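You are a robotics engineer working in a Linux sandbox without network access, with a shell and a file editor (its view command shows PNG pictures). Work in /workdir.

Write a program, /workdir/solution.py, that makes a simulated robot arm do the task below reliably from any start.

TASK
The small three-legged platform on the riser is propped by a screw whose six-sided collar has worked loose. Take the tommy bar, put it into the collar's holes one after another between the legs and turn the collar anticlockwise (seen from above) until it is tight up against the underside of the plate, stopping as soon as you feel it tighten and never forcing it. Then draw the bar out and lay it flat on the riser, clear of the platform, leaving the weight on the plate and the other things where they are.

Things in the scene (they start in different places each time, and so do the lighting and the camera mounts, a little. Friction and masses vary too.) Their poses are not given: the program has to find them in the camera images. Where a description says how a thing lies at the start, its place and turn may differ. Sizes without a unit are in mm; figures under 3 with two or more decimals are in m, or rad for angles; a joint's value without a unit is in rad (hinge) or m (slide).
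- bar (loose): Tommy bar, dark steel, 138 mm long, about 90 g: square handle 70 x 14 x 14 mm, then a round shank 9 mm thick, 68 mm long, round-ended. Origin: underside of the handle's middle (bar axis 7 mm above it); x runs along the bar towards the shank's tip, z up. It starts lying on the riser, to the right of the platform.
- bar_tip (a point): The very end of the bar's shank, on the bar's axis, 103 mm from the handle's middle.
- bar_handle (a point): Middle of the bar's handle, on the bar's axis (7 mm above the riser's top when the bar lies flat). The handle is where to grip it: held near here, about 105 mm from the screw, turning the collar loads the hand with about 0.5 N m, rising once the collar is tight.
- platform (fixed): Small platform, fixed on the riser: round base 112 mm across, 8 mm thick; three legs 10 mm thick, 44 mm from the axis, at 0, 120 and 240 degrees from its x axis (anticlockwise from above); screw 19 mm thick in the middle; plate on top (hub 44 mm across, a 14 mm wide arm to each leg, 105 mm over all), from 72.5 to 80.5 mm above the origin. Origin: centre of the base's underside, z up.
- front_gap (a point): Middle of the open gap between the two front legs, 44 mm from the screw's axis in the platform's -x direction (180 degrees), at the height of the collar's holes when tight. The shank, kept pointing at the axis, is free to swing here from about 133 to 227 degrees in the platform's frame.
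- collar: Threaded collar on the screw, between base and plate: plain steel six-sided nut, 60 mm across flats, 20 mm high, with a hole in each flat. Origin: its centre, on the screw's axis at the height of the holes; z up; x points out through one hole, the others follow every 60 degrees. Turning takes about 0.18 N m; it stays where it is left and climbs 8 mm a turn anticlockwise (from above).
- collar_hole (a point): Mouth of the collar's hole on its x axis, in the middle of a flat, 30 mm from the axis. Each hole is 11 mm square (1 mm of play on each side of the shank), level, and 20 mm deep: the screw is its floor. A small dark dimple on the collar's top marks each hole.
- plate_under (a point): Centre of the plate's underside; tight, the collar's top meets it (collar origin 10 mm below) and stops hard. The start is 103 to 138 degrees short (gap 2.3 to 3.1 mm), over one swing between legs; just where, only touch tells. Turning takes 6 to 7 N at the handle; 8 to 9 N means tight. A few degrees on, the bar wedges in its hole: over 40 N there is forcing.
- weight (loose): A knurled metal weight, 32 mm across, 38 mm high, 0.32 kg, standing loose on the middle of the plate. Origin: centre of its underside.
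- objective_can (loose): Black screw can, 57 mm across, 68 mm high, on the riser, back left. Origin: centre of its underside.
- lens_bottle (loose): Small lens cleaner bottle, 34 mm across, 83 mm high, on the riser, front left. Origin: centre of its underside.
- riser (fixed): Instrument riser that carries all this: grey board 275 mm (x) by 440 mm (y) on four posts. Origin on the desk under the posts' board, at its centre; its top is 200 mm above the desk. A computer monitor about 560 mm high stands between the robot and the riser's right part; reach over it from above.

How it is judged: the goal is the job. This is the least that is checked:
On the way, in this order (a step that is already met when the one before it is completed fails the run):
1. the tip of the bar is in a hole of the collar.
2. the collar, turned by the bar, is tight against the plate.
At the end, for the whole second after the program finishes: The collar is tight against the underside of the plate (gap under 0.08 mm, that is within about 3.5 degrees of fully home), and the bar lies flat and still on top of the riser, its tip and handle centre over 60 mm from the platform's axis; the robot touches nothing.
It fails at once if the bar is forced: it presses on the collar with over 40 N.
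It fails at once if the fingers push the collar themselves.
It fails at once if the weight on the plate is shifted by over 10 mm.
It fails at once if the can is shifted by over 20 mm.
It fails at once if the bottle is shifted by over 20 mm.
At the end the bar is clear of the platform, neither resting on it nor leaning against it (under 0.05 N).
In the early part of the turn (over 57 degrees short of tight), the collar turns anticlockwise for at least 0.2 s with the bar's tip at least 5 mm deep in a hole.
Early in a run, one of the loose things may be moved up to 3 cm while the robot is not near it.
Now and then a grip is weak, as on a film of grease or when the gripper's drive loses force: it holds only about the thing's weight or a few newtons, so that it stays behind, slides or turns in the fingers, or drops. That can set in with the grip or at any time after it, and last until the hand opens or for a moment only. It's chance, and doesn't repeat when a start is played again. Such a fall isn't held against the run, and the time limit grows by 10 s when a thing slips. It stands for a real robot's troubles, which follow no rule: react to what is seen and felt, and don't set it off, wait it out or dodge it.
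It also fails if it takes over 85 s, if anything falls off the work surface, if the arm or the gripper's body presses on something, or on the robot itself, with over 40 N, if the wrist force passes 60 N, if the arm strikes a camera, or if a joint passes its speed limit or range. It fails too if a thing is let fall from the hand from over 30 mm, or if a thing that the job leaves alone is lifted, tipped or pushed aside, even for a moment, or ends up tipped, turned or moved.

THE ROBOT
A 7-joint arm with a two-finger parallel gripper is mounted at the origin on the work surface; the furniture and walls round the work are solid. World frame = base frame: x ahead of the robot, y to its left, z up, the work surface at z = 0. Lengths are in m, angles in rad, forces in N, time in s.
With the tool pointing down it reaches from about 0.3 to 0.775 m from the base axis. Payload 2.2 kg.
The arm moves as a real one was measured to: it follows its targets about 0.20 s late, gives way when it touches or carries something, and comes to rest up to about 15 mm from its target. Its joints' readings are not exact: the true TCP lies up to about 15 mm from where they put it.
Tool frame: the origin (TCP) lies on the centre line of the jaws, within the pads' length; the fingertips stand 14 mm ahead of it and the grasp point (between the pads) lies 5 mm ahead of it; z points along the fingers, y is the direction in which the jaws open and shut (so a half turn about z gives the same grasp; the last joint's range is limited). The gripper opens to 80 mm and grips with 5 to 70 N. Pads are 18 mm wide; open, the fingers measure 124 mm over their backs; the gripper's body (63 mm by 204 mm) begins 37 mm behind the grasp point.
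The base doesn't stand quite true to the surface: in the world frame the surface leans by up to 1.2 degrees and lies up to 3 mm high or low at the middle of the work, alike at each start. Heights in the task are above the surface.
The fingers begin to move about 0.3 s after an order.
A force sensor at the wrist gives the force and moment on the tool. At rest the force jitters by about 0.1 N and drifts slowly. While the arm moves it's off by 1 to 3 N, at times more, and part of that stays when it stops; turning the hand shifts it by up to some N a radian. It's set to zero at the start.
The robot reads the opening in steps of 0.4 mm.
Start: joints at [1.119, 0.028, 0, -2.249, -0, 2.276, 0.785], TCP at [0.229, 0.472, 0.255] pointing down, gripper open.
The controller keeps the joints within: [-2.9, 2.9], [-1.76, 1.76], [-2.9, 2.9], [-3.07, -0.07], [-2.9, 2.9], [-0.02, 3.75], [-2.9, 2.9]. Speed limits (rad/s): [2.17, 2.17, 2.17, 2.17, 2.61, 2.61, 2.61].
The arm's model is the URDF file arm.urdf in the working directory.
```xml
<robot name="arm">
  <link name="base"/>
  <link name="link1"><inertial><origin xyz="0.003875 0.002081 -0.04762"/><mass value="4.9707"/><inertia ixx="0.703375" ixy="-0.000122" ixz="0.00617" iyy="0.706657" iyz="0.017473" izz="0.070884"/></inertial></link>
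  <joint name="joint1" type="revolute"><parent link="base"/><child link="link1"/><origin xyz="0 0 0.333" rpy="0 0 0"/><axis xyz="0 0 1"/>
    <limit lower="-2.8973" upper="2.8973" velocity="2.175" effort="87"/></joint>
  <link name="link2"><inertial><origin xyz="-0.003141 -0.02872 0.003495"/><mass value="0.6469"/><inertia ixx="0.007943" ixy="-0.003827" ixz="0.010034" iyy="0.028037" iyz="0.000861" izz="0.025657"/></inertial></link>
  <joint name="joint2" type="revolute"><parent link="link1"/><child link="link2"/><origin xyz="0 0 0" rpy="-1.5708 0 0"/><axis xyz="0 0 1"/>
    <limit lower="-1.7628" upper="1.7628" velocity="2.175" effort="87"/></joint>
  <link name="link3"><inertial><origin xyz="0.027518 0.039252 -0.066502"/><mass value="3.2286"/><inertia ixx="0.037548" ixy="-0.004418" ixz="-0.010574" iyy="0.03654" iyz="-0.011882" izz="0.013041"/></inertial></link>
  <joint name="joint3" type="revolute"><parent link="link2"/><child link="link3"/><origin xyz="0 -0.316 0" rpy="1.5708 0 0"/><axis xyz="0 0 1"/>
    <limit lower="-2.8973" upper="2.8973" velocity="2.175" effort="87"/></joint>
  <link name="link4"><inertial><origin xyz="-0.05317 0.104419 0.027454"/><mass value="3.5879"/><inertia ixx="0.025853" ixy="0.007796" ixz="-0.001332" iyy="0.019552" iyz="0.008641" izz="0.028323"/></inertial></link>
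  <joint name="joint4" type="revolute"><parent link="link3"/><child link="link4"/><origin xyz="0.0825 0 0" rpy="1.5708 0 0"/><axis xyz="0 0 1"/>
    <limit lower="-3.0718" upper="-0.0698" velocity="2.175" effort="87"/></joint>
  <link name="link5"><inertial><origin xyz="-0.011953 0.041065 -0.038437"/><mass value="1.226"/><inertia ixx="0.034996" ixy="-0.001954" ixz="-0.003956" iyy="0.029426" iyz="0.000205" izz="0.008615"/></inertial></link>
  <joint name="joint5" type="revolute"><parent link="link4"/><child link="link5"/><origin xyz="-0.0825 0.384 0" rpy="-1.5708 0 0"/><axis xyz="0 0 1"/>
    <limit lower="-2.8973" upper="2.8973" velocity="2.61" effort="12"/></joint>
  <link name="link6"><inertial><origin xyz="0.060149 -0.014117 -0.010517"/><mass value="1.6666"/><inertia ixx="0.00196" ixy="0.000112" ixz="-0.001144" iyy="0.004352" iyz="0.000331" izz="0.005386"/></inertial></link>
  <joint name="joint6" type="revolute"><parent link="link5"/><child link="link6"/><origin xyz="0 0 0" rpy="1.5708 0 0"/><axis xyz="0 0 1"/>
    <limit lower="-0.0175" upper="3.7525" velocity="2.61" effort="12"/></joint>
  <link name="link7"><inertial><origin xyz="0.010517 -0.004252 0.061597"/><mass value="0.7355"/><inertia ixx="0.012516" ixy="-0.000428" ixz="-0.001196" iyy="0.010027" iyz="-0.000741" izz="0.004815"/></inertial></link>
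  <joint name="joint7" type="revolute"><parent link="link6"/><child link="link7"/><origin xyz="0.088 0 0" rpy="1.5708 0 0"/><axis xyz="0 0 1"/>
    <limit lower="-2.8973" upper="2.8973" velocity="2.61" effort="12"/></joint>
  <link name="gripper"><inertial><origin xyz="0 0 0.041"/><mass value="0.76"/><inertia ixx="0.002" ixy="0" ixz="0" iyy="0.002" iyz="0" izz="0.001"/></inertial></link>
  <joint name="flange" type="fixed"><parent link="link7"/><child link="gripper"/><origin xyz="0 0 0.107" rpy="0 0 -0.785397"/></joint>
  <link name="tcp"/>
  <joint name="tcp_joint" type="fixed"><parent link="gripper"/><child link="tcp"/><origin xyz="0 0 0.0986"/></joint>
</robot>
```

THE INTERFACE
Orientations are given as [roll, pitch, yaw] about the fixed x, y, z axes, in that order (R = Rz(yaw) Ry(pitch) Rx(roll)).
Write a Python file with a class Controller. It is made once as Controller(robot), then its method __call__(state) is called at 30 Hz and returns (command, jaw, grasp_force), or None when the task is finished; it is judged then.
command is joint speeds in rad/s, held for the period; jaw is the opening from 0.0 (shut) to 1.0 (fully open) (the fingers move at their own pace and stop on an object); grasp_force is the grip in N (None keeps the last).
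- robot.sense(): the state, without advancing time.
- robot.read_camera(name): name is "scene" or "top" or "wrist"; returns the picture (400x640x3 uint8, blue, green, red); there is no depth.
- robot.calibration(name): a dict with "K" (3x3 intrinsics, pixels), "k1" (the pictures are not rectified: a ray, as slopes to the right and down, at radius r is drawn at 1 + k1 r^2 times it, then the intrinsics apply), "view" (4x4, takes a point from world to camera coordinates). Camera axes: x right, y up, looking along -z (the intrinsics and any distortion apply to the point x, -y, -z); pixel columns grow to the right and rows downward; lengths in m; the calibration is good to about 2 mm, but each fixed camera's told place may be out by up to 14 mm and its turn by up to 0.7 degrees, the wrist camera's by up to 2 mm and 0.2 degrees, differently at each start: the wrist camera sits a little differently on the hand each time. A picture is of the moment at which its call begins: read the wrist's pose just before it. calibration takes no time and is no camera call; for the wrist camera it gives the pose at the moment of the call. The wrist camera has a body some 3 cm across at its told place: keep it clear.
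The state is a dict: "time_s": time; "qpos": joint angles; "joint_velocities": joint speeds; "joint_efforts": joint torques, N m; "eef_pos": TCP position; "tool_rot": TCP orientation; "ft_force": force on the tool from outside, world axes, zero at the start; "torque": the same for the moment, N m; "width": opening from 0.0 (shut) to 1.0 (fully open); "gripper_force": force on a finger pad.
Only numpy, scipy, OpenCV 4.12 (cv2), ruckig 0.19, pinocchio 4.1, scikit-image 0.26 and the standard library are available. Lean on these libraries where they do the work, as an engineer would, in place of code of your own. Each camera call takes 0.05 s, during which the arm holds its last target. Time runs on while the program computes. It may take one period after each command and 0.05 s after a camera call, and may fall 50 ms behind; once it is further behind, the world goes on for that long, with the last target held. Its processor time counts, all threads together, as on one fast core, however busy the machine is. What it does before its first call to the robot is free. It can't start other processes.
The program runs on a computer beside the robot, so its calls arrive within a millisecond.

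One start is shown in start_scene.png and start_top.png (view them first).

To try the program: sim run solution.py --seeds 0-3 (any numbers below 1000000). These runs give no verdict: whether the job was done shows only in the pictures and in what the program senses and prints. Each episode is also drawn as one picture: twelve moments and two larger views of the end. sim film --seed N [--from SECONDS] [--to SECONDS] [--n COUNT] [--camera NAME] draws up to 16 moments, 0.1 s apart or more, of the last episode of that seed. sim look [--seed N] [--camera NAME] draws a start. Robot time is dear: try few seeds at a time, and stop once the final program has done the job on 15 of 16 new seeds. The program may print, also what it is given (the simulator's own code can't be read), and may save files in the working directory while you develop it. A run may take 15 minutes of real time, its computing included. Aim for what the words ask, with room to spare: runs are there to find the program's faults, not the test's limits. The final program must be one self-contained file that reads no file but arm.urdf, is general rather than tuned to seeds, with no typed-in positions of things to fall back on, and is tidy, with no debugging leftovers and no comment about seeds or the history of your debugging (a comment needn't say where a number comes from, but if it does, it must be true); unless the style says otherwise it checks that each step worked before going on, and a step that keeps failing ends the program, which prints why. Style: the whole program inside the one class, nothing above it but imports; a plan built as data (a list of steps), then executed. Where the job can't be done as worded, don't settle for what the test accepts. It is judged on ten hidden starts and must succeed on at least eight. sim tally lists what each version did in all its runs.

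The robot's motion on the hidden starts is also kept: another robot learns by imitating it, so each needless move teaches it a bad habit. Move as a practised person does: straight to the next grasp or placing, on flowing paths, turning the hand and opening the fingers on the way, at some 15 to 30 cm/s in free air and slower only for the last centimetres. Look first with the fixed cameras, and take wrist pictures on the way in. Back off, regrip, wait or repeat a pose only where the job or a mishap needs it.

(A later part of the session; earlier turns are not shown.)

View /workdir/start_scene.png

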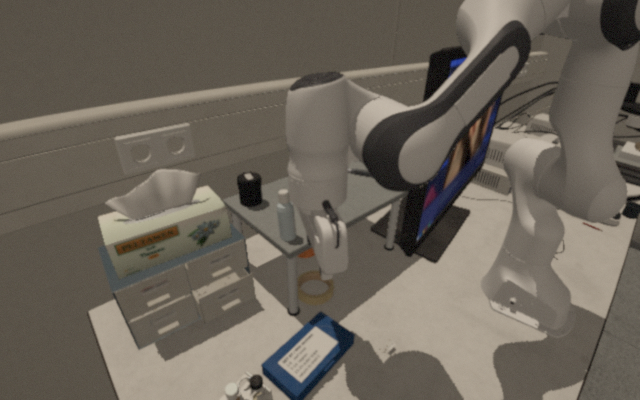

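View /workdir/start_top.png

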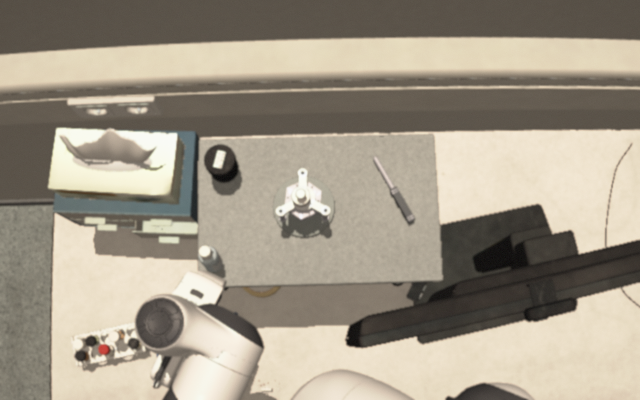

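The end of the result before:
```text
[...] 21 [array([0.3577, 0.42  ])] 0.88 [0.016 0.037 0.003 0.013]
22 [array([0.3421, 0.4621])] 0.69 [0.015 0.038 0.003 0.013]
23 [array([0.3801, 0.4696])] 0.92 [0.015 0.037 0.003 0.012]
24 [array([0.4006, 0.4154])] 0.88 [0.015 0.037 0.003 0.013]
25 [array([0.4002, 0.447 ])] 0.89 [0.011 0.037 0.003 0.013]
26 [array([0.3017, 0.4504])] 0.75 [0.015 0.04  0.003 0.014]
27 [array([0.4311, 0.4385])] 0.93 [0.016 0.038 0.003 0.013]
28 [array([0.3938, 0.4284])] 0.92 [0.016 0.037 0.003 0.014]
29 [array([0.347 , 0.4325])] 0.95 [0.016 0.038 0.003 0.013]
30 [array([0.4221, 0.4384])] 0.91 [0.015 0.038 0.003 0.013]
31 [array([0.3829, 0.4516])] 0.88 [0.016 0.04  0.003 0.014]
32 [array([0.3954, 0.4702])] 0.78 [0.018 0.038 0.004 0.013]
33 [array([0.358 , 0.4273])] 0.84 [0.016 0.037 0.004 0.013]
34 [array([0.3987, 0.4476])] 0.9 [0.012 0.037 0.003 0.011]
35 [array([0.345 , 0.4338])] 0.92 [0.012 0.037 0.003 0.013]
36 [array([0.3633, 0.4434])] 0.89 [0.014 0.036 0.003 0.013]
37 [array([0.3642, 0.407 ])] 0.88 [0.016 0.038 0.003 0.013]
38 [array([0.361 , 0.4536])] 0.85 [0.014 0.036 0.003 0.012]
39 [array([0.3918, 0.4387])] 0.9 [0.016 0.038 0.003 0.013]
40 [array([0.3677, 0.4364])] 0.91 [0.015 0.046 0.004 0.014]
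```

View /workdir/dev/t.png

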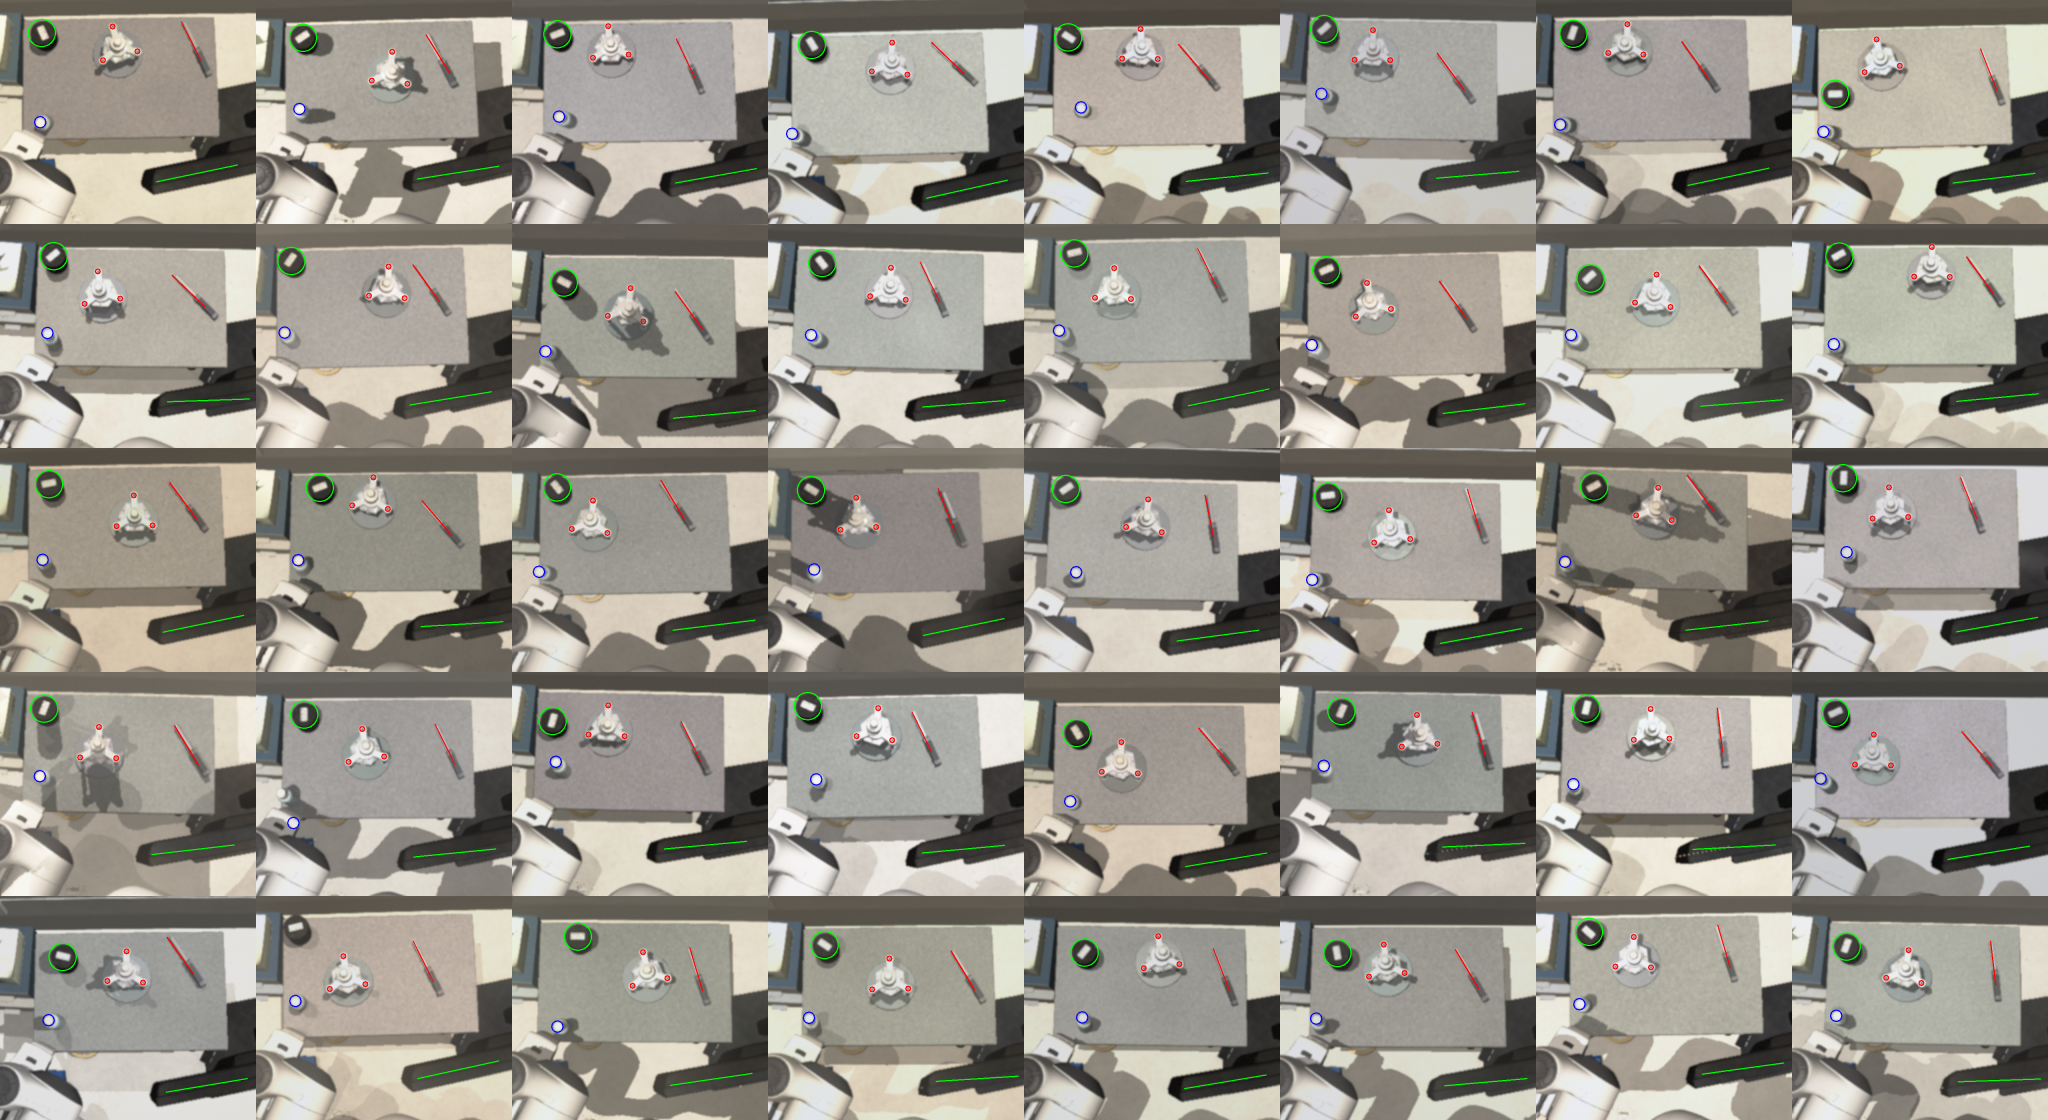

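```bash
cd /workdir; cp solution.py dev/part1.py; cat >> solution.py <<'E'

    # ------------------------------------------------------------------ calibration by the platform

    @property
    def axis(self):
        """Where the screw's axis meets the riser's top."""
        return self.cal[self.PLATFORM]

    def _hand(self, q, cal):
        """The true pose of the TCP for the joint readings q, in a frame that is level with the riser."""
        pin.forwardKinematics(self.model, self.data, q + cal[self.OFFSETS])
        level = pin.SE3(pin.exp3(np.r_[cal[self.LEAN], 0]), np.zeros(3))
        return level * pin.updateFramePlacement(self.model, self.data, self.tcp)

    def _wrist_from_work(self, q, cal):
        return (self._hand(q, cal) * pin.exp6(cal[self.MOUNT]) * self.wrist_mount).inverse()

    def _told_pose(self, name):
        return pin.SE3(np.diag([1.0, -1, -1, 1]) @ self.robot.calibration(name)["view"])

    def _leg_heads(self, cal):
        angles = cal[self.YAW] + np.radians([0, 120, 240])
        return cal[self.PLATFORM] + [0, 0, self.PLATE_TOP] + self.LEG_RADIUS * np.array([*map(self._ahead, angles)])

    def _look(self):
        """A wrist picture, taken without stopping."""
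        yield from self._tick(lead=0.035)
        self.state = self.robot.sense()
        self.seen_at = self.state["qpos"]
        return self._picture("wrist", self._wrist_from_work(self.seen_at, self.cal))

    def _calibrate(self, view):
        """Refines the joint offsets, the riser's lean, the camera's mount and the platform's pose.

        Returns the view with its pose corrected, or None if the platform's screw heads are not in it.
        """
        plate = self.axis + [0, 0, self.PLATE_TOP]
        heads = self._leg_heads(self.cal)
        if not self.sightings:
            found = self._find_legs(view, plate, 0.09, 0.0005)
            if found is None:
                return None
            heads += found[0] - plate
        spots = self._spots(view, heads.mean(axis=0), 0.06, 0.0005, 0.0053, 0.2)[0]
        gaps = np.linalg.norm(heads[:, None] - spots, axis=2)
        legs, nearest = np.nonzero(gaps < (0.004 if self.sightings > 1 else 0.007))
        if len(set(legs)) != len(legs) or len(legs) < (1 if self.sightings > 2 else 2):
            return None
        pixels = self._project(view, spots[nearest])
        self.covariance[self.PLATFORM, self.PLATFORM] += np.eye(3) * 0.00012 ** 2
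        spread = np.linalg.cholesky(self.covariance)

        def misfit(x):
            cal = self.cal + spread @ x
            moved = view._replace(from_work=self._wrist_from_work(self.seen_at, cal))
            return np.r_[x, (self._project(moved, self._leg_heads(cal)[legs]) - pixels).ravel() / 0.35]

        fit = least_squares(misfit, np.zeros(len(self.cal)), max_nfev=5, xtol=1e-3)
        self.dbg_cal = (len(legs), fit.cost)
        if fit.cost > 25:
            return None
        self.cal = self.cal + spread @ fit.x
        self.covariance = spread @ np.linalg.inv(fit.jac.T @ fit.jac) @ spread.T
        self.sightings += 1
        return view._replace(from_work=self._wrist_from_work(self.seen_at, self.cal))

    def _hole_height(self):
        return self.HOLE_HEIGHT - self.RISE_PER_RAD * max((self.LEAST_TURN + self.MOST_TURN) / 2 - self.turned, 0)

    def _see_dimples(self, view):
        """Notes the bearings of the dimples on the collar's top."""
        top = self.axis + [0, 0, self._hole_height() + 0.0103]
        spots, _ = self._spots(view, top, 0.033, 0.0003, 0.0025, 0.2)
        arms = (spots - top) @ [1, 1j, 0]
        self.dimples += list(np.angle(arms[np.abs(np.abs(arms) - self.DIMPLE_RADIUS) < 0.0012]))

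    def _holes(self):
        """The bearing of one of the holes, from the dimples that agree best, or None."""
        if not self.dimples:
            return None
        apart = self._wrap(np.subtract.outer(self.dimples, self.dimples), self.HOLE_STEP)
        agree = np.abs(apart) < np.radians(2.5)
        best = agree.sum(axis=1).argmax()
        return self.dimples[best] - np.median(apart[best, agree[best]])

    def _watch_platform(self):
        view = yield from self._look()
        corrected = self._calibrate(view)
        if corrected is not None:
            self._see_dimples(corrected)
        return corrected or view

    # ------------------------------------------------------------------ motion

    @property
    def now(self):
        return self.state["time_s"]

    def _move(self, duration, delay=0.0, **goal):
        """Adds a smooth stroke of the named coordinates to those under way; returns the time at which it ends."""
        for name, value in goal.items():
            self.strokes.append((name, value - self.goal[name], self.now + delay, duration))
            self.goal[name] = value
        return self.now + delay + duration

    def _course(self):
        """The coordinates at this moment."""
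        self.strokes = [stroke for stroke in self.strokes if stroke[2] + stroke[3] > self.now]
        course = dict(self.goal)
        for name, change, start, duration in self.strokes:
            u = max(self.now - start, 0) / duration
            course[name] = course[name] - change * (1 - u ** 3 * (10 - 15 * u + 6 * u * u))
        return course

    def _halt(self):
        self.goal, self.strokes = self._course(), []

    @staticmethod
    def _held(hold):
        """The frame of the bar's tip (x along the bar, z up) in the TCP's frame."""
        return pin.SE3(pin.rpy.rpyToMatrix(np.pi, hold[3], hold[4]), np.array(hold[:3]))

    def _hold_at(self, ahead):
        return np.array([self.HANDLE_TO_TIP - ahead, 0, self.GRIP_DEPTH, 0, 0])

    def _roll(self, heading):
        """How far the hand leans left about the bar: more as the swing brings the wrist towards the monitor."""
        u = np.clip((heading + np.radians(25)) / np.radians(45), 0, 1)
        return u * u * (3 - 2 * u)

    def _pose(self, c):
        """The TCP's pose: the bar aims along heading at the point aim, with its tip short of it by back."""
        turn = pin.rpy.rpyToMatrix(-c["lean"] * self._roll(c["heading"]), -c["pitch"], c["heading"])
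        return pin.SE3(turn, c["aim"] - turn[:, 0] * c["back"]) * self._held(c["hold"]).inverse()

    def _solve(self, pose, q, shoulder, rounds=3):
        """Joint angles near q that put the TCP at pose, with the first two joints as near to shoulder as may be."""
        freedom = np.array([1, 1 / 3, 1e3, 1e3, 1e3, 1e3, 1e3])
        for _ in range(rounds):
            jacobian = pin.computeFrameJacobian(self.model, self.data, q, self.tcp, pin.LOCAL_WORLD_ALIGNED)
            at = pin.updateFramePlacement(self.model, self.data, self.tcp)
            error = np.r_[pose.translation - at.translation, pin.log3(pose.rotation @ at.rotation.T)]
            pull = np.r_[0.5 * (shoulder - q[:2]), np.zeros(5)]
            loose = jacobian * freedom
            q = q + pull + loose.T @ np.linalg.solve(loose @ jacobian.T + 1e-6 * np.eye(6), error - jacobian @ pull)
        return q

    def _tick(self, lead=0.0, push=None):
        """One control period. The arm is a spring with dry friction, so its target is set off by what these take.

        push is a force for the bar to exert and the point where it does.
        """
        course = self._course()
        level = pin.SE3(pin.exp3(-np.r_[course["arm"][self.LEAN], 0]), np.zeros(3))
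        offsets, out = course["arm"][self.OFFSETS], course["elbow"]
        shoulder = self.shoulder_start + (self.SHOULDER_OUT - self.shoulder_start) * [out, out * out]
        last_time, last = self.history[-1]
        q = self._solve(level * self._pose(course), last + offsets, shoulder) - offsets
        q = np.clip(q, self.model.lowerPositionLimit + 0.06, self.model.upperPositionLimit - 0.06)
        period = max(self.now - last_time, self.DT)
        speed = (q - last) / period
        acceleration = np.clip(2 * (speed - self.speed) / (period + self.period), -6, 6)
        self.speed, self.period = speed, period
        self.history.append((self.now, q))
        times, past = map(np.array, zip(*self.history))
        error = np.array([np.interp(self.now - self.LAG, times, joint) for joint in past.T]) - self.state["qpos"]

        jacobian = pin.computeFrameJacobian(self.model, self.data, q, self.flange, pin.LOCAL_WORLD_ALIGNED)
        flange = pin.updateFramePlacement(self.model, self.data, self.flange).translation
        stiffness = np.diag(self.JOINT_STIFFNESS) + jacobian.T * self.FLANGE_STIFFNESS @ jacobian
        damping = np.diag(self.JOINT_DAMPING) + jacobian.T * self.FLANGE_DAMPING @ jacobian
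        inertia = pin.crba(self.model, self.data, q) + 0.05 * np.eye(7)
        self.sliding = np.clip(self.sliding + (speed + 3 * error * (not self.touching)) * self.DT / 0.0007, -1, 1)
        if not self.touching:
            self.trim = np.clip(self.trim + 2 * self.DT * np.clip(stiffness @ error, -0.6, 0.6), -1.5, 1.5)
        torque = 0.85 * self.JOINT_FRICTION * self.sliding + self.trim + damping @ speed + inertia @ acceleration
        if push is not None:
            force, point = push
            torque += jacobian.T @ np.r_[force, np.cross(level.act(point) - flange, force)]
        target = q + (lead - self.DT) * speed + 0.5 * error + np.linalg.solve(stiffness, torque)
        target = np.clip(target, self.model.lowerPositionLimit + 0.02, self.model.upperPositionLimit - 0.02)
        command = np.clip((target - self.target) / self.DT, -2.0, 2.0)
        self.target = self.target + command * self.DT
        self.error = error
        yield command, self.opening / 0.08, self.GRIP_FORCE
        self.load += 0.35 * (np.r_[self.state["ft_force"], self.state["torque"]] - self.load)

    def _until(self, time):
        while self.now < time:
            yield from self._tick()

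    def _tip(self):
        """The measured frame of the bar's tip."""
        return self._hand(self.state["qpos"], self.cal) * self._held(self.goal["hold"])

    # ------------------------------------------------------------------ clearance

    def _balls(self):
        """The things on the riser as balls (x, y, z, radius): the platform's, and the can's and bottle's."""
        heads = self._leg_heads(self.cal)
        platform = [[*(head - [0, 0, drop]), 0.0085] for head in heads for drop in (0.006, 0.022, 0.038, 0.06)]
        platform += [[*(0.7 * head + 0.3 * heads.mean(axis=0) - [0, 0, 0.006]), 0.009] for head in heads]
        platform += [[*(self.axis + [0, 0, z]), r] for z, r in ((0.06, 0.035), (0.105, 0.019))]
        shapes = {"can": ((0.025, 0.03), (0.052, 0.031)), "bottle": ((0.02, 0.018), (0.047, 0.018), (0.073, 0.013))}
        loose = [[*(self.axis + [*place, z]), r] for name, place in self.loose.items() for z, r in shapes[name]]
        return np.array(platform), np.reshape(loose, (-1, 4))

    @staticmethod
    def _hand_room(pose, opening, balls):
        """The least gap between the balls and the gripper's body, its fingers and the wrist camera."""
        middles = np.array([[0, 0, -0.077], [0, 0, -0.009], [0.076, -0.009, -0.078]])
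        halves = np.array([[0.0315, 0.102, 0.045], [0.011, opening / 2 + 0.022, 0.023], [0.016, 0.016, 0.016]])
        inside = np.abs(((balls[:, :3] - pose.translation) @ pose.rotation)[:, None] - middles) - halves
        gaps = np.linalg.norm(np.maximum(inside, 0), axis=2) + np.minimum(inside.max(axis=2), 0)
        return (gaps - balls[:, 3:]).min(initial=1.0)

    def _monitor_room(self, pose):
        """The least gap between the arm and the monitor when the TCP is at pose."""
        self.posture = self._solve(pose, self.posture, self.SHOULDER_OUT, rounds=4)
        pin.forwardKinematics(self.model, self.data, self.posture)
        end, way = self.monitor
        points = np.array([self.data.oMi[j].act(np.array(at, float))[:2] for j, at, _ in self.ARM_BALLS])
        points -= self.axis[:2] + end
        gaps = np.linalg.norm(points - np.outer(np.maximum(points @ way, 0), way), axis=1)
        return (gaps - [radius for _, _, radius in self.ARM_BALLS]).min() - self.MONITOR_HALF

    def _over(self, point, heading, hold):
        """Coordinates that put the upright hand's grip on the bar at point."""
        return dict(aim=point, heading=heading, back=-hold[0], hold=hold, lean=0.0, pitch=0.0)

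    def _choose_grasp(self):
        """A grip near the bar's balance point; the hand is set aside or askew only as far as it needs the room.

        Returns its coordinates and the opening. The closing fingers slide the bar the rest of the way.
        """
        middle, heading = self.axis + self.bar[0], self.bar[1]
        balls = np.vstack(self._balls())
        options = itertools.product((0, 0.008, 0.016, 0.026), (0, -0.008, 0.008, -0.015, 0.015, -0.021),
                                    np.radians([0, 8, -8, 16]))
        best = (np.inf, None)
        for effort, behind, aside, askew in sorted((1.6 * b + abs(s) + 0.07 * abs(a), b, s, a) for b, s, a in options):
            if effort > best[0]:
                break
            ahead = self.GRIP_AHEAD - behind
            point = middle + ahead * self._ahead(heading) + aside * self._ahead(heading + np.pi / 2)
            grasp = self._over(point, heading + askew, self._hold_at(ahead))
            opening = min(0.04 + 2 * abs(aside) + 0.02 * abs(askew), 0.08)
            pose = self._pose(grasp)
            room = self._hand_room(pose, opening, balls)
            cost = effort + 20 * max(0.007 - room, 0)
            if cost < best[0]:
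                cost += 3 * max(0.012 - self._monitor_room(pose), 0)
            if cost < best[0]:
                best = cost, (grasp, opening, room)
        grasp, opening, room = best[1]
        if room < -0.002:
            raise self.Mishap("there is no room for the hand at the bar")
        return grasp, opening

    def _at_hole(self, heading, back, height=None):
        height = self._hole_height() if height is None else height
        return dict(aim=self.axis + [0, 0, height], heading=heading, back=back, lean=self.lean, pitch=0.0)

    def _choose_swing(self):
        """The hand's lean and the range of headings that keep clear of the monitor, the can and the bottle."""
        headings = self.cal[self.YAW] + np.linspace(-1, 1, 8) * self.HALF_SWING
        fine = np.linspace(headings[0], headings[-1], 43)
        balls, best = self._balls()[1], (-np.inf,)
        for lean in np.radians([0, 12, 24, 35]):
            rooms = []
            for heading in headings:
                out, inside = ({**self.goal, **self._at_hole(heading, back), "lean": lean}
                               for back in (self.TIP_OUT, self.TIP_IN))
                handle = out["aim"] - np.outer(np.linspace(0.08, self.TIP_OUT + 0.135, 6), self._ahead(heading))
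                gaps = np.linalg.norm(handle[:, None] - balls[:, :3], axis=2) - balls[:, 3] - 0.01
                rooms.append(min(gaps.min(initial=1.0), self._monitor_room(self._pose(out)),
                                 *(self._hand_room(self._pose(c), 0.014, balls) for c in (out, inside))))
            rooms = np.interp(fine, headings, rooms)
            for first, last in itertools.combinations(range(len(fine)), 2):
                width = fine[last] - fine[first]
                if width > self.HOLE_STEP + np.radians(3):
                    room = rooms[first:last + 1].min()
                    merit = min(room, 0.012) + 0.01 * width - 0.004 * lean
                    best = max(best, (merit, lean, fine[first], fine[last], room))
        _, self.lean, self.first_heading, self.last_heading, self.dbg_room = best

    def _transfer(self, delay, **goal):
        """A stroke at carrying height, bowed away from the monitor if need be; returns the time at which it ends."""
        start, end = dict(self.goal), {**self.goal, **goal}
        span = np.linalg.norm(self._pose(end).translation - self._pose(start).translation)
        duration = max(0.7 + span / 0.27, 0.5 + abs(end["heading"] - start["heading"]) / 1.1)
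        for bow in np.outer((0, 0.015, 0.03, 0.045), [1, 0, 0]):
            rooms = []
            for u, share in ((0.2, 0.85), (0.5, 1.0), (0.8, 0.85)):
                c = {name: start[name] + u * (end[name] - start[name]) for name in start}
                rooms.append(self._monitor_room(self._pose({**c, "aim": c["aim"] + share * bow})))
            if min(rooms) > min(0.012, self._monitor_room(self._pose(start)), self._monitor_room(self._pose(end))):
                break
        self._move(duration / 2, delay, aim=start["aim"] + bow)
        self._move(duration / 2, delay + duration / 2, aim=start["aim"])
        return self._move(duration, delay, **goal)

    def _raised(self, point, height=None):
        return np.r_[point[:2], self.axis[2] + (self.CARRY_HEIGHT if height is None else height)]

    # ------------------------------------------------------------------ steps

    def _survey(self):
        q = self.state["qpos"]
        view = self._picture("top", self._told_pose("top"))
        found = self._find_legs(view, self._under_camera(view, self.RISER_TOP + self.PLATE_TOP), (0.3, 0.45), 0.001)
        if found is None:
            raise self.Mishap("the platform is not to be seen")
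        self.cal = np.r_[np.zeros(15), found[0][:2], self.RISER_TOP, found[1]]
        self.covariance = np.diag(np.repeat([0.015, 0.015, 0.0012, 0.002, 0.012, 0.004, 0.04], [7, 2, 3, 3, 2, 1, 1]) ** 2)
        self.wrist_mount = (self._told_pose("wrist") * self._hand(q, self.cal)).inverse()
        self.top_axis = self.axis.copy()
        bar = self._find_bar(view, self.axis + [0, -0.17, self.BAR_HALF], 0.14, np.radians(np.arange(0, 180, 5)))
        if bar is None:
            raise self.Mishap("the bar is not to be seen")
        self.bar = bar[0] - self.axis, bar[1]
        end, way = self._find_monitor(view)
        self.monitor = end - self.axis[:2], way
        self.loose = {}
        self._see_loose_things(view)
        self.sightings, self.dimples, self.turned, self.tight, self.running = 0, [], 0.0, False, []

        hand, hold = self._hand(q, self.cal), self._hold_at(self.GRIP_AHEAD)
        self.goal = self._over(hand.act(np.array([0, 0, hold[2]])), self.state["tool_rot"][2], hold)
        self.goal.update(elbow=0.0, arm=np.zeros(9))
        self.strokes, self.opening, self.touching = [], 0.08, False
        self.shoulder_start, self.target, self.posture = q[:2], q, np.r_[self.SHOULDER_OUT, 1.2, -2.3, 1.4, 1.3, 0]
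        self.state = self.robot.sense()
        self.history, self.period = deque([(self.now - self.DT, q)], 8), self.DT
        self.speed, self.sliding, self.trim, self.load = np.zeros(7), np.zeros(7), np.zeros(7), np.zeros(6)
        yield from self._tick()

    def _see_loose_things(self, view):
        """Where the can and the bottle stand, from the platform's axis."""
        axis = self.top_axis[:2]
        can = self._find_can(view, axis + self.loose.get("can", [-0.02, 0.13]), 0.04 if "can" in self.loose else 0.13)
        if can is not None:
            self.loose["can"] = can - axis
        others = [axis + 0.7 * (head - self.axis)[:2] for head in self._leg_heads(self.cal)]
        others += [axis + self.loose["can"]] if "can" in self.loose else []
        near, half = (self.loose["bottle"], 0.055) if "bottle" in self.loose else ([-0.09, 0.13], 0.1)
        bottle = self._find_bottle(view, axis + near, half, others)
        if bottle is not None:
            self.loose["bottle"] = bottle - axis

    def _pass_platform(self):
        """Rises, swings the elbow out to the left, round the monitor's end, and passes over the platform."""
        self._move(2.9, elbow=1.0)
        self._move(1.1, aim=self._raised(self.goal["aim"], self.CARRY_HEIGHT + 0.015))
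        end = self._move(2.3, 0.45, aim=self.goal["aim"] * [0, 0, 1] + self.axis * [1, 1, 0] - [0.04, 0, 0], heading=0.1)
        yield from self._until(end - 0.85)
        while self.now < end - 0.35 or not self.sightings:
            if self.now > end + 0.6:
                raise self.Mishap("the wrist camera does not find the platform")
            yield from self._watch_platform()
            yield from self._until(self.now + 0.17)

    def _see_bar(self, view):
        found = self._find_bar(view, self.axis + self.bar[0], 0.045, self.bar[1] + np.radians(np.arange(-24, 25, 4)))
        if found is None or abs(self._wrap(found[1] - self.bar[1])) > 1:
            return False
        self.bar = found[0] - self.axis, found[1]
        return True

    def _pick_up(self):
        grasp, self.opening = self._choose_grasp()
        end = self._transfer(0.0, **{**grasp, "aim": self._raised(grasp["aim"])}, arm=self.cal[:9])
        while self.now < end - 0.75:
            yield from self._watch_platform()
            yield from self._until(self.now + 0.2)
        yield from self._until(end - 0.6)
        self._see_bar((yield from self._look()))
        grasp, self.opening = self._choose_grasp()
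        self._move(0.7, **{**grasp, "aim": np.r_[grasp["aim"][:2], self.goal["aim"][2]]}, arm=self.cal[:9])
        end = self._move(1.35, aim=grasp["aim"])
        yield from self._until(end - 0.85)
        if not self._see_bar((yield from self._look())):
            raise self.Mishap("the bar is not where it was seen")
        grasp, self.opening = self._choose_grasp()
        self._move(0.6, **grasp)
        yield from self._until(end - 0.15)
        self.opening = 0.0
        yield from self._until(self.now + 0.3)
        self._see_loose_things(self._picture("top", self._told_pose("top")))
        yield from self._tick()
        self._choose_swing()
        while self.state["gripper_force"] < 0.7 * self.GRIP_FORCE and self.now < end + 2:
            yield from self._tick()
        if not 0.012 < 0.08 * self.state["width"] < 0.016:
            raise self.Mishap("the fingers have not closed on the handle")
        self.home = grasp
        yield from self._see_hold()

    def _see_hold(self):
        yield from self._watch_platform()

    def _next_hole(self):
        """The heading of the hole that leaves the longest swing."""
        holes = self._holes()
        if holes is None:
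            raise self.Mishap("the collar's dimples are not to be seen")
        first = self.first_heading - np.radians(1)
        return first + (holes - first) % self.HOLE_STEP

    def _carry(self):
        self._move(1.0, aim=self._raised(self.goal["aim"]))
        hole = self._next_hole()
        end = self._transfer(0.5, **self._at_hole(hole, 0.02, self.CARRY_HEIGHT))
        yield from self._until(self.now + 0.45)
        while self.now < end - 0.35:
            yield from self._see_hold()
            yield from self._until(self.now + 0.25)
        hole += self._wrap(self._holes() - hole, self.HOLE_STEP)
        self._move(0.7, **self._at_hole(hole, self.TIP_OUT, self.CARRY_HEIGHT), arm=self.cal[:9])
        end = self._move(1.1, 0.1, **self._at_hole(hole, self.TIP_OUT))
        yield from self._until(end - 0.1)

    def _felt(self, heading):
        """The force on the bar since the last zeroing: along it, to its left and upwards."""
        return pin.rpy.rpyToMatrix(0, 0, -heading) @ (self.load - self.zero)[:3]

    def _insert(self):
        heading = self.goal["heading"]
        end = self._move(1.1, back=self.TIP_IN)
        yield from self._until(self.now + 0.3)
        self.zero, self.touching = self.load.copy(), True
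        while self.now < end + 0.1:
            yield from self._tick()
            felt = self._felt(heading)
            give = (felt - np.clip(felt, -1.2, 1.2)) * [0, 1, 1] * 0.003 * self.DT
            self.goal["aim"] = self.goal["aim"] + pin.rpy.rpyToMatrix(0, 0, heading) @ give
        if (self.axis - self._tip().translation) @ self._ahead(heading) > self.TIP_IN + 0.005:
            raise self.Mishap("the bar has not gone into the hole")

    def _bearing(self):
        """The heading of the hole that the bar is in, and the point of the bar in its mouth."""
        tip = self._tip()
        along = tip.rotation[:, 0]
        mouth = tip.translation + along * ((self.axis - tip.translation)[:2] @ along[:2] - self.MOUTH_RADIUS)
        return np.angle((self.axis - mouth) @ [1, 1j, 0]), mouth

    def _turn(self):
        """Pushes the collar round with a metered force, the bar following it, until the swing ends or it is tight."""
        self._halt()
        start, began = self._bearing()[0], self.now
        force, rate, track = 0.0, 0.0, deque(maxlen=9)
        height = self.goal["aim"][2] - self._hole_height()
        turned, aim = self.turned, self.goal["aim"] - self.axis
        while True:
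            bearing, mouth = self._bearing()
            self.turned = turned + max(bearing - start - 0.03, 0)
            track.append(bearing)
            left = self.last_heading - bearing
            wanted = min(np.radians(32 if self.turned < self.LEAST_TURN - 0.25 else 20), 0.1 + 2.5 * max(left, 0))
            rate = min(rate + 1.2 * self.DT, wanted) if self.now > began + 0.15 else 0.0
            lead = rate * self.LAG
            self.goal["heading"] = max(self.goal["heading"] + min(rate * self.DT, 0.3 * (bearing + lead + 0.06 - self.goal["heading"])), self.goal["heading"])
            behind = self.goal["heading"] - lead - bearing
            force += self.DT * (14 if self.now < began + 0.35 else 60 * behind)
            felt = self._felt(bearing)
            height += (felt[2] - np.clip(felt[2], -2, 2)) * 0.002 * self.DT
            aim[:2] *= 0.93
            self.goal["aim"] = self.axis + [*aim[:2], self._hole_height() + height]
            moving = (track[-1] - track[0]) / (len(track) * self.DT)
            self.dbg_turn = (self.now, bearing, self.goal["heading"], force, felt[1], (self.load - self.zero)[5], moving, height)
            if force > 11.5:
                self.tight = True
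                break
            if left < 0.005:
                break
            yield from self._tick(push=(force * self._ahead(bearing - np.pi / 2), mouth))
        self.dbg_turn = None
        self._move(0.3, heading=bearing - 0.02)
        for share in np.linspace(0.85, 0, 7):
            yield from self._tick(push=(share * force * self._ahead(bearing - np.pi / 2), mouth))
        self.dimples = []
        yield from self._see_hold()
        self.dbg_end = (bearing, list(self.dimples))
        if not self.dimples:
            self.dimples = [bearing - 0.04]

    def _withdraw(self):
        end = self._move(0.8, back=self.TIP_OUT)
        yield from self._until(end - 0.15)
        self.touching = False

    def _change_hole(self):
        end = self._move(1.5, **self._at_hole(self._next_hole(), self.TIP_OUT), arm=self.cal[:9])
        yield from self._until(end - 0.1)

    def _lay_down(self):
        self._move(0.8, aim=self._raised(self.goal["aim"]))
        home = self._over(self.home["aim"], self.home["heading"], self.goal["hold"])
        end = self._transfer(0.5, **{**home, "aim": self._raised(home["aim"])})
        end = self._move(1.4, end - 0.55 - self.now, aim=home["aim"] - [0, 0, 0.001])
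        yield from self._until(end - 0.1)
        self.opening = 0.035
        yield from self._until(self.now + 0.65)
        end = self._move(0.9, aim=self._raised(home["aim"], 0.08))
        yield from self._until(end + 0.1)
        yield from self._look()

    def _execute(self):
        try:
            for step in (self._survey, self._pass_platform, self._pick_up, self._carry):
                self.step = step.__name__
                yield from step()
            while self.turned < 2.7:
                for step in (self._insert, self._turn, self._withdraw):
                    self.step = step.__name__
                    yield from step()
                if self.tight:
                    break
                yield from self._change_hole()
            self.step = "lay"
            yield from self._lay_down()
        except self.Mishap as mishap:
            print("Stopped:", mishap)
E
cat > dev/wrap.py <<'E'

import pickle, time, traceback, os
Base=Controller
class Rob:
    def __init__(s,r,c): s.r=r;s.c=c
    def __getattr__(s,k): return getattr(s.r,k)
    def read_camera(s,n):
        st=s.r.sense();cal=s.r.calibration(n);im=s.r.read_camera(n);c=s.c
        c.pics.append(dict(name=n,st=st,c=cal,im=im,cal=np.copy(getattr(c,'cal',0)),step=getattr(c,'step',''),goal=dict(getattr(c,'goal',{})),bar=getattr(c,'bar',None)));return im
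class Controller(Base):
    def __init__(s,r):
        s.pics=[];s.log=[];s.laststep=None;s.dbg_turn=None;s.cals=[];Base.__init__(s,Rob(r,s))
    def _calibrate(s,v):
        s.dbg_cal=None;r=Base._calibrate(s,v);s.cals.append((round(s.now,1),s.dbg_cal and (s.dbg_cal[0],round(float(s.dbg_cal[1]),1))));return r
    def __call__(s,st):
        if 'hook' in globals(): hook(s,st)
        try: c=Base.__call__(s,st)
        except Exception: traceback.print_exc();print(traceback.format_exc());c=None
        if 'hook2' in globals() and c is not None: c=hook2(s,st,c)
        if s.step!=s.laststep or c is None:
            s.laststep=s.step;print('%.1f %s turned %.0f'%(st['time_s'],s.step,np.degrees(getattr(s,'turned',0))))
        if c is not None:
            s.log.append(dict(st=st,cmd=c[0],err=s.error,course=s._course(),tip=s._tip().homogeneous,axis=s.axis.copy(),turn=s.dbg_turn,step=s.step,cal=s.cal.copy(),trim=s.trim.copy()))
        else:
            np.set_printoptions(precision=4,suppress=True,linewidth=200)
            print('cal',s.cal);print([x for x in s.cals if x[1]]);print('swing',np.degrees([getattr(s,k,0) for k in('lean','first_heading','last_heading')]),getattr(s,'dbg_room',0),'loose',s.loose)
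            n=len([f for f in os.listdir('/workdir/dev/runs')])
            pickle.dump((s.log,s.pics,s.wrist_mount.homogeneous),open('/workdir/dev/runs/%03d.pkl'%n,'wb'));print('saved',n)
        return c
E
mkdir -p dev/runs; cat > dev/go.sh <<'E'
cd /workdir; cat solution.py dev/wrap.py $2 > dev/trial.py; sim run dev/trial.py --seeds $1
E
cat > dev/fake.py <<'E'
# dry run on the offline arm model, replaying seed 0's top picture, to catch coding errors
from dev.arm import *
import sys
from solution import Controller
pr=pickle.load(open(glob.glob('dev/probe_*.pkl')[0],'rb'))
def fk(q): pin.framesForwardKinematics(m,D,q);return D.oMf[F].homogeneous.copy()
class R:
    def __init__(s): s.a=Arm(pr['st']['qpos']);s.t=0;s.X=pr['wrist'][1]['view']@fk(s.a.q);s.w=1
    def sense(s):
        T=fk(s.a.q);return dict(time_s=s.t,qpos=s.a.q.copy(),eef_pos=T[:3,3],tool_rot=pin.rpy.matrixToRpy(T[:3,:3]),ft_force=np.zeros(3),torque=np.zeros(3),width=max(s.w,.175),gripper_force=70.*(s.w==0))
    def calibration(s,n):
        c=dict(pr[n][1])
        if n=='wrist': c['view']=s.X@np.linalg.inv(fk(s.a.q))
        return c
    def read_camera(s,n): s.a.step(np.zeros(7),12);s.t+=.05;return pr[n][0]
class C(Controller):
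    def _calibrate(s,v): s.sightings+=1;s.dimples=[.2] if s.turned==0 else [];return None
    def _see_bar(s,v): return True
r=R();c=C(r);L=[]
while r.t<40:
    o=c(r.sense())
    if o is None: break
    r.a.step(o[0]);r.t+=1/30;r.w=o[1];L.append((r.t,fk(r.a.q)[:3,3],r.a.v.copy(),o[0],c.error,clr(r.a.q).min()))
g=lambda i:np.array([l[i] for l in L])
plot(g(0),[('p',g(1)),('speed',np.linalg.norm(np.gradient(g(1),g(0),axis=0),axis=1)),('v',g(2)),('cmd',g(3)),('err',g(4)),('clr',g(5))])
print(c.lean,c.first_heading,c.last_heading,c.dbg_room,c.home)
E
python -m dev.fake
```

View /workdir/dev/t.png

```text
Traceback (most recent call last):
  File "/workdir/dev/fake.py", line 21, in <module>
    o=c(r.sense())
  File "/workdir/solution.py", line 59, in __call__
    return next(self.script, None)
  File "/workdir/solution.py", line 719, in _execute
    yield from step()
  File "/workdir/solution.py", line 598, in _pick_up
    self._choose_swing()
    ~~~~~~~~~~~~~~~~~~^^
  File "/workdir/solution.py", line 479, in _choose_swing
    out, inside = ({**self.goal, **self._at_hole(heading, back), "lean": lean}
    ^^^^^^^^^^^
  File "/workdir/solution.py", line 479, in <genexpr>
    out, inside = ({**self.goal, **self._at_hole(heading, back), "lean": lean}
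                                   ~~~~~~~~~~~~~^^^^^^^^^^^^^^^
  File "/workdir/solution.py", line 469, in _at_hole
    return dict(aim=self.axis + [0, 0, height], heading=heading, back=back, lean=self.lean, pitch=0.0)
                                                                                 ^^^^^^^^^
AttributeError: 'C' object has no attribute 'lean'
```

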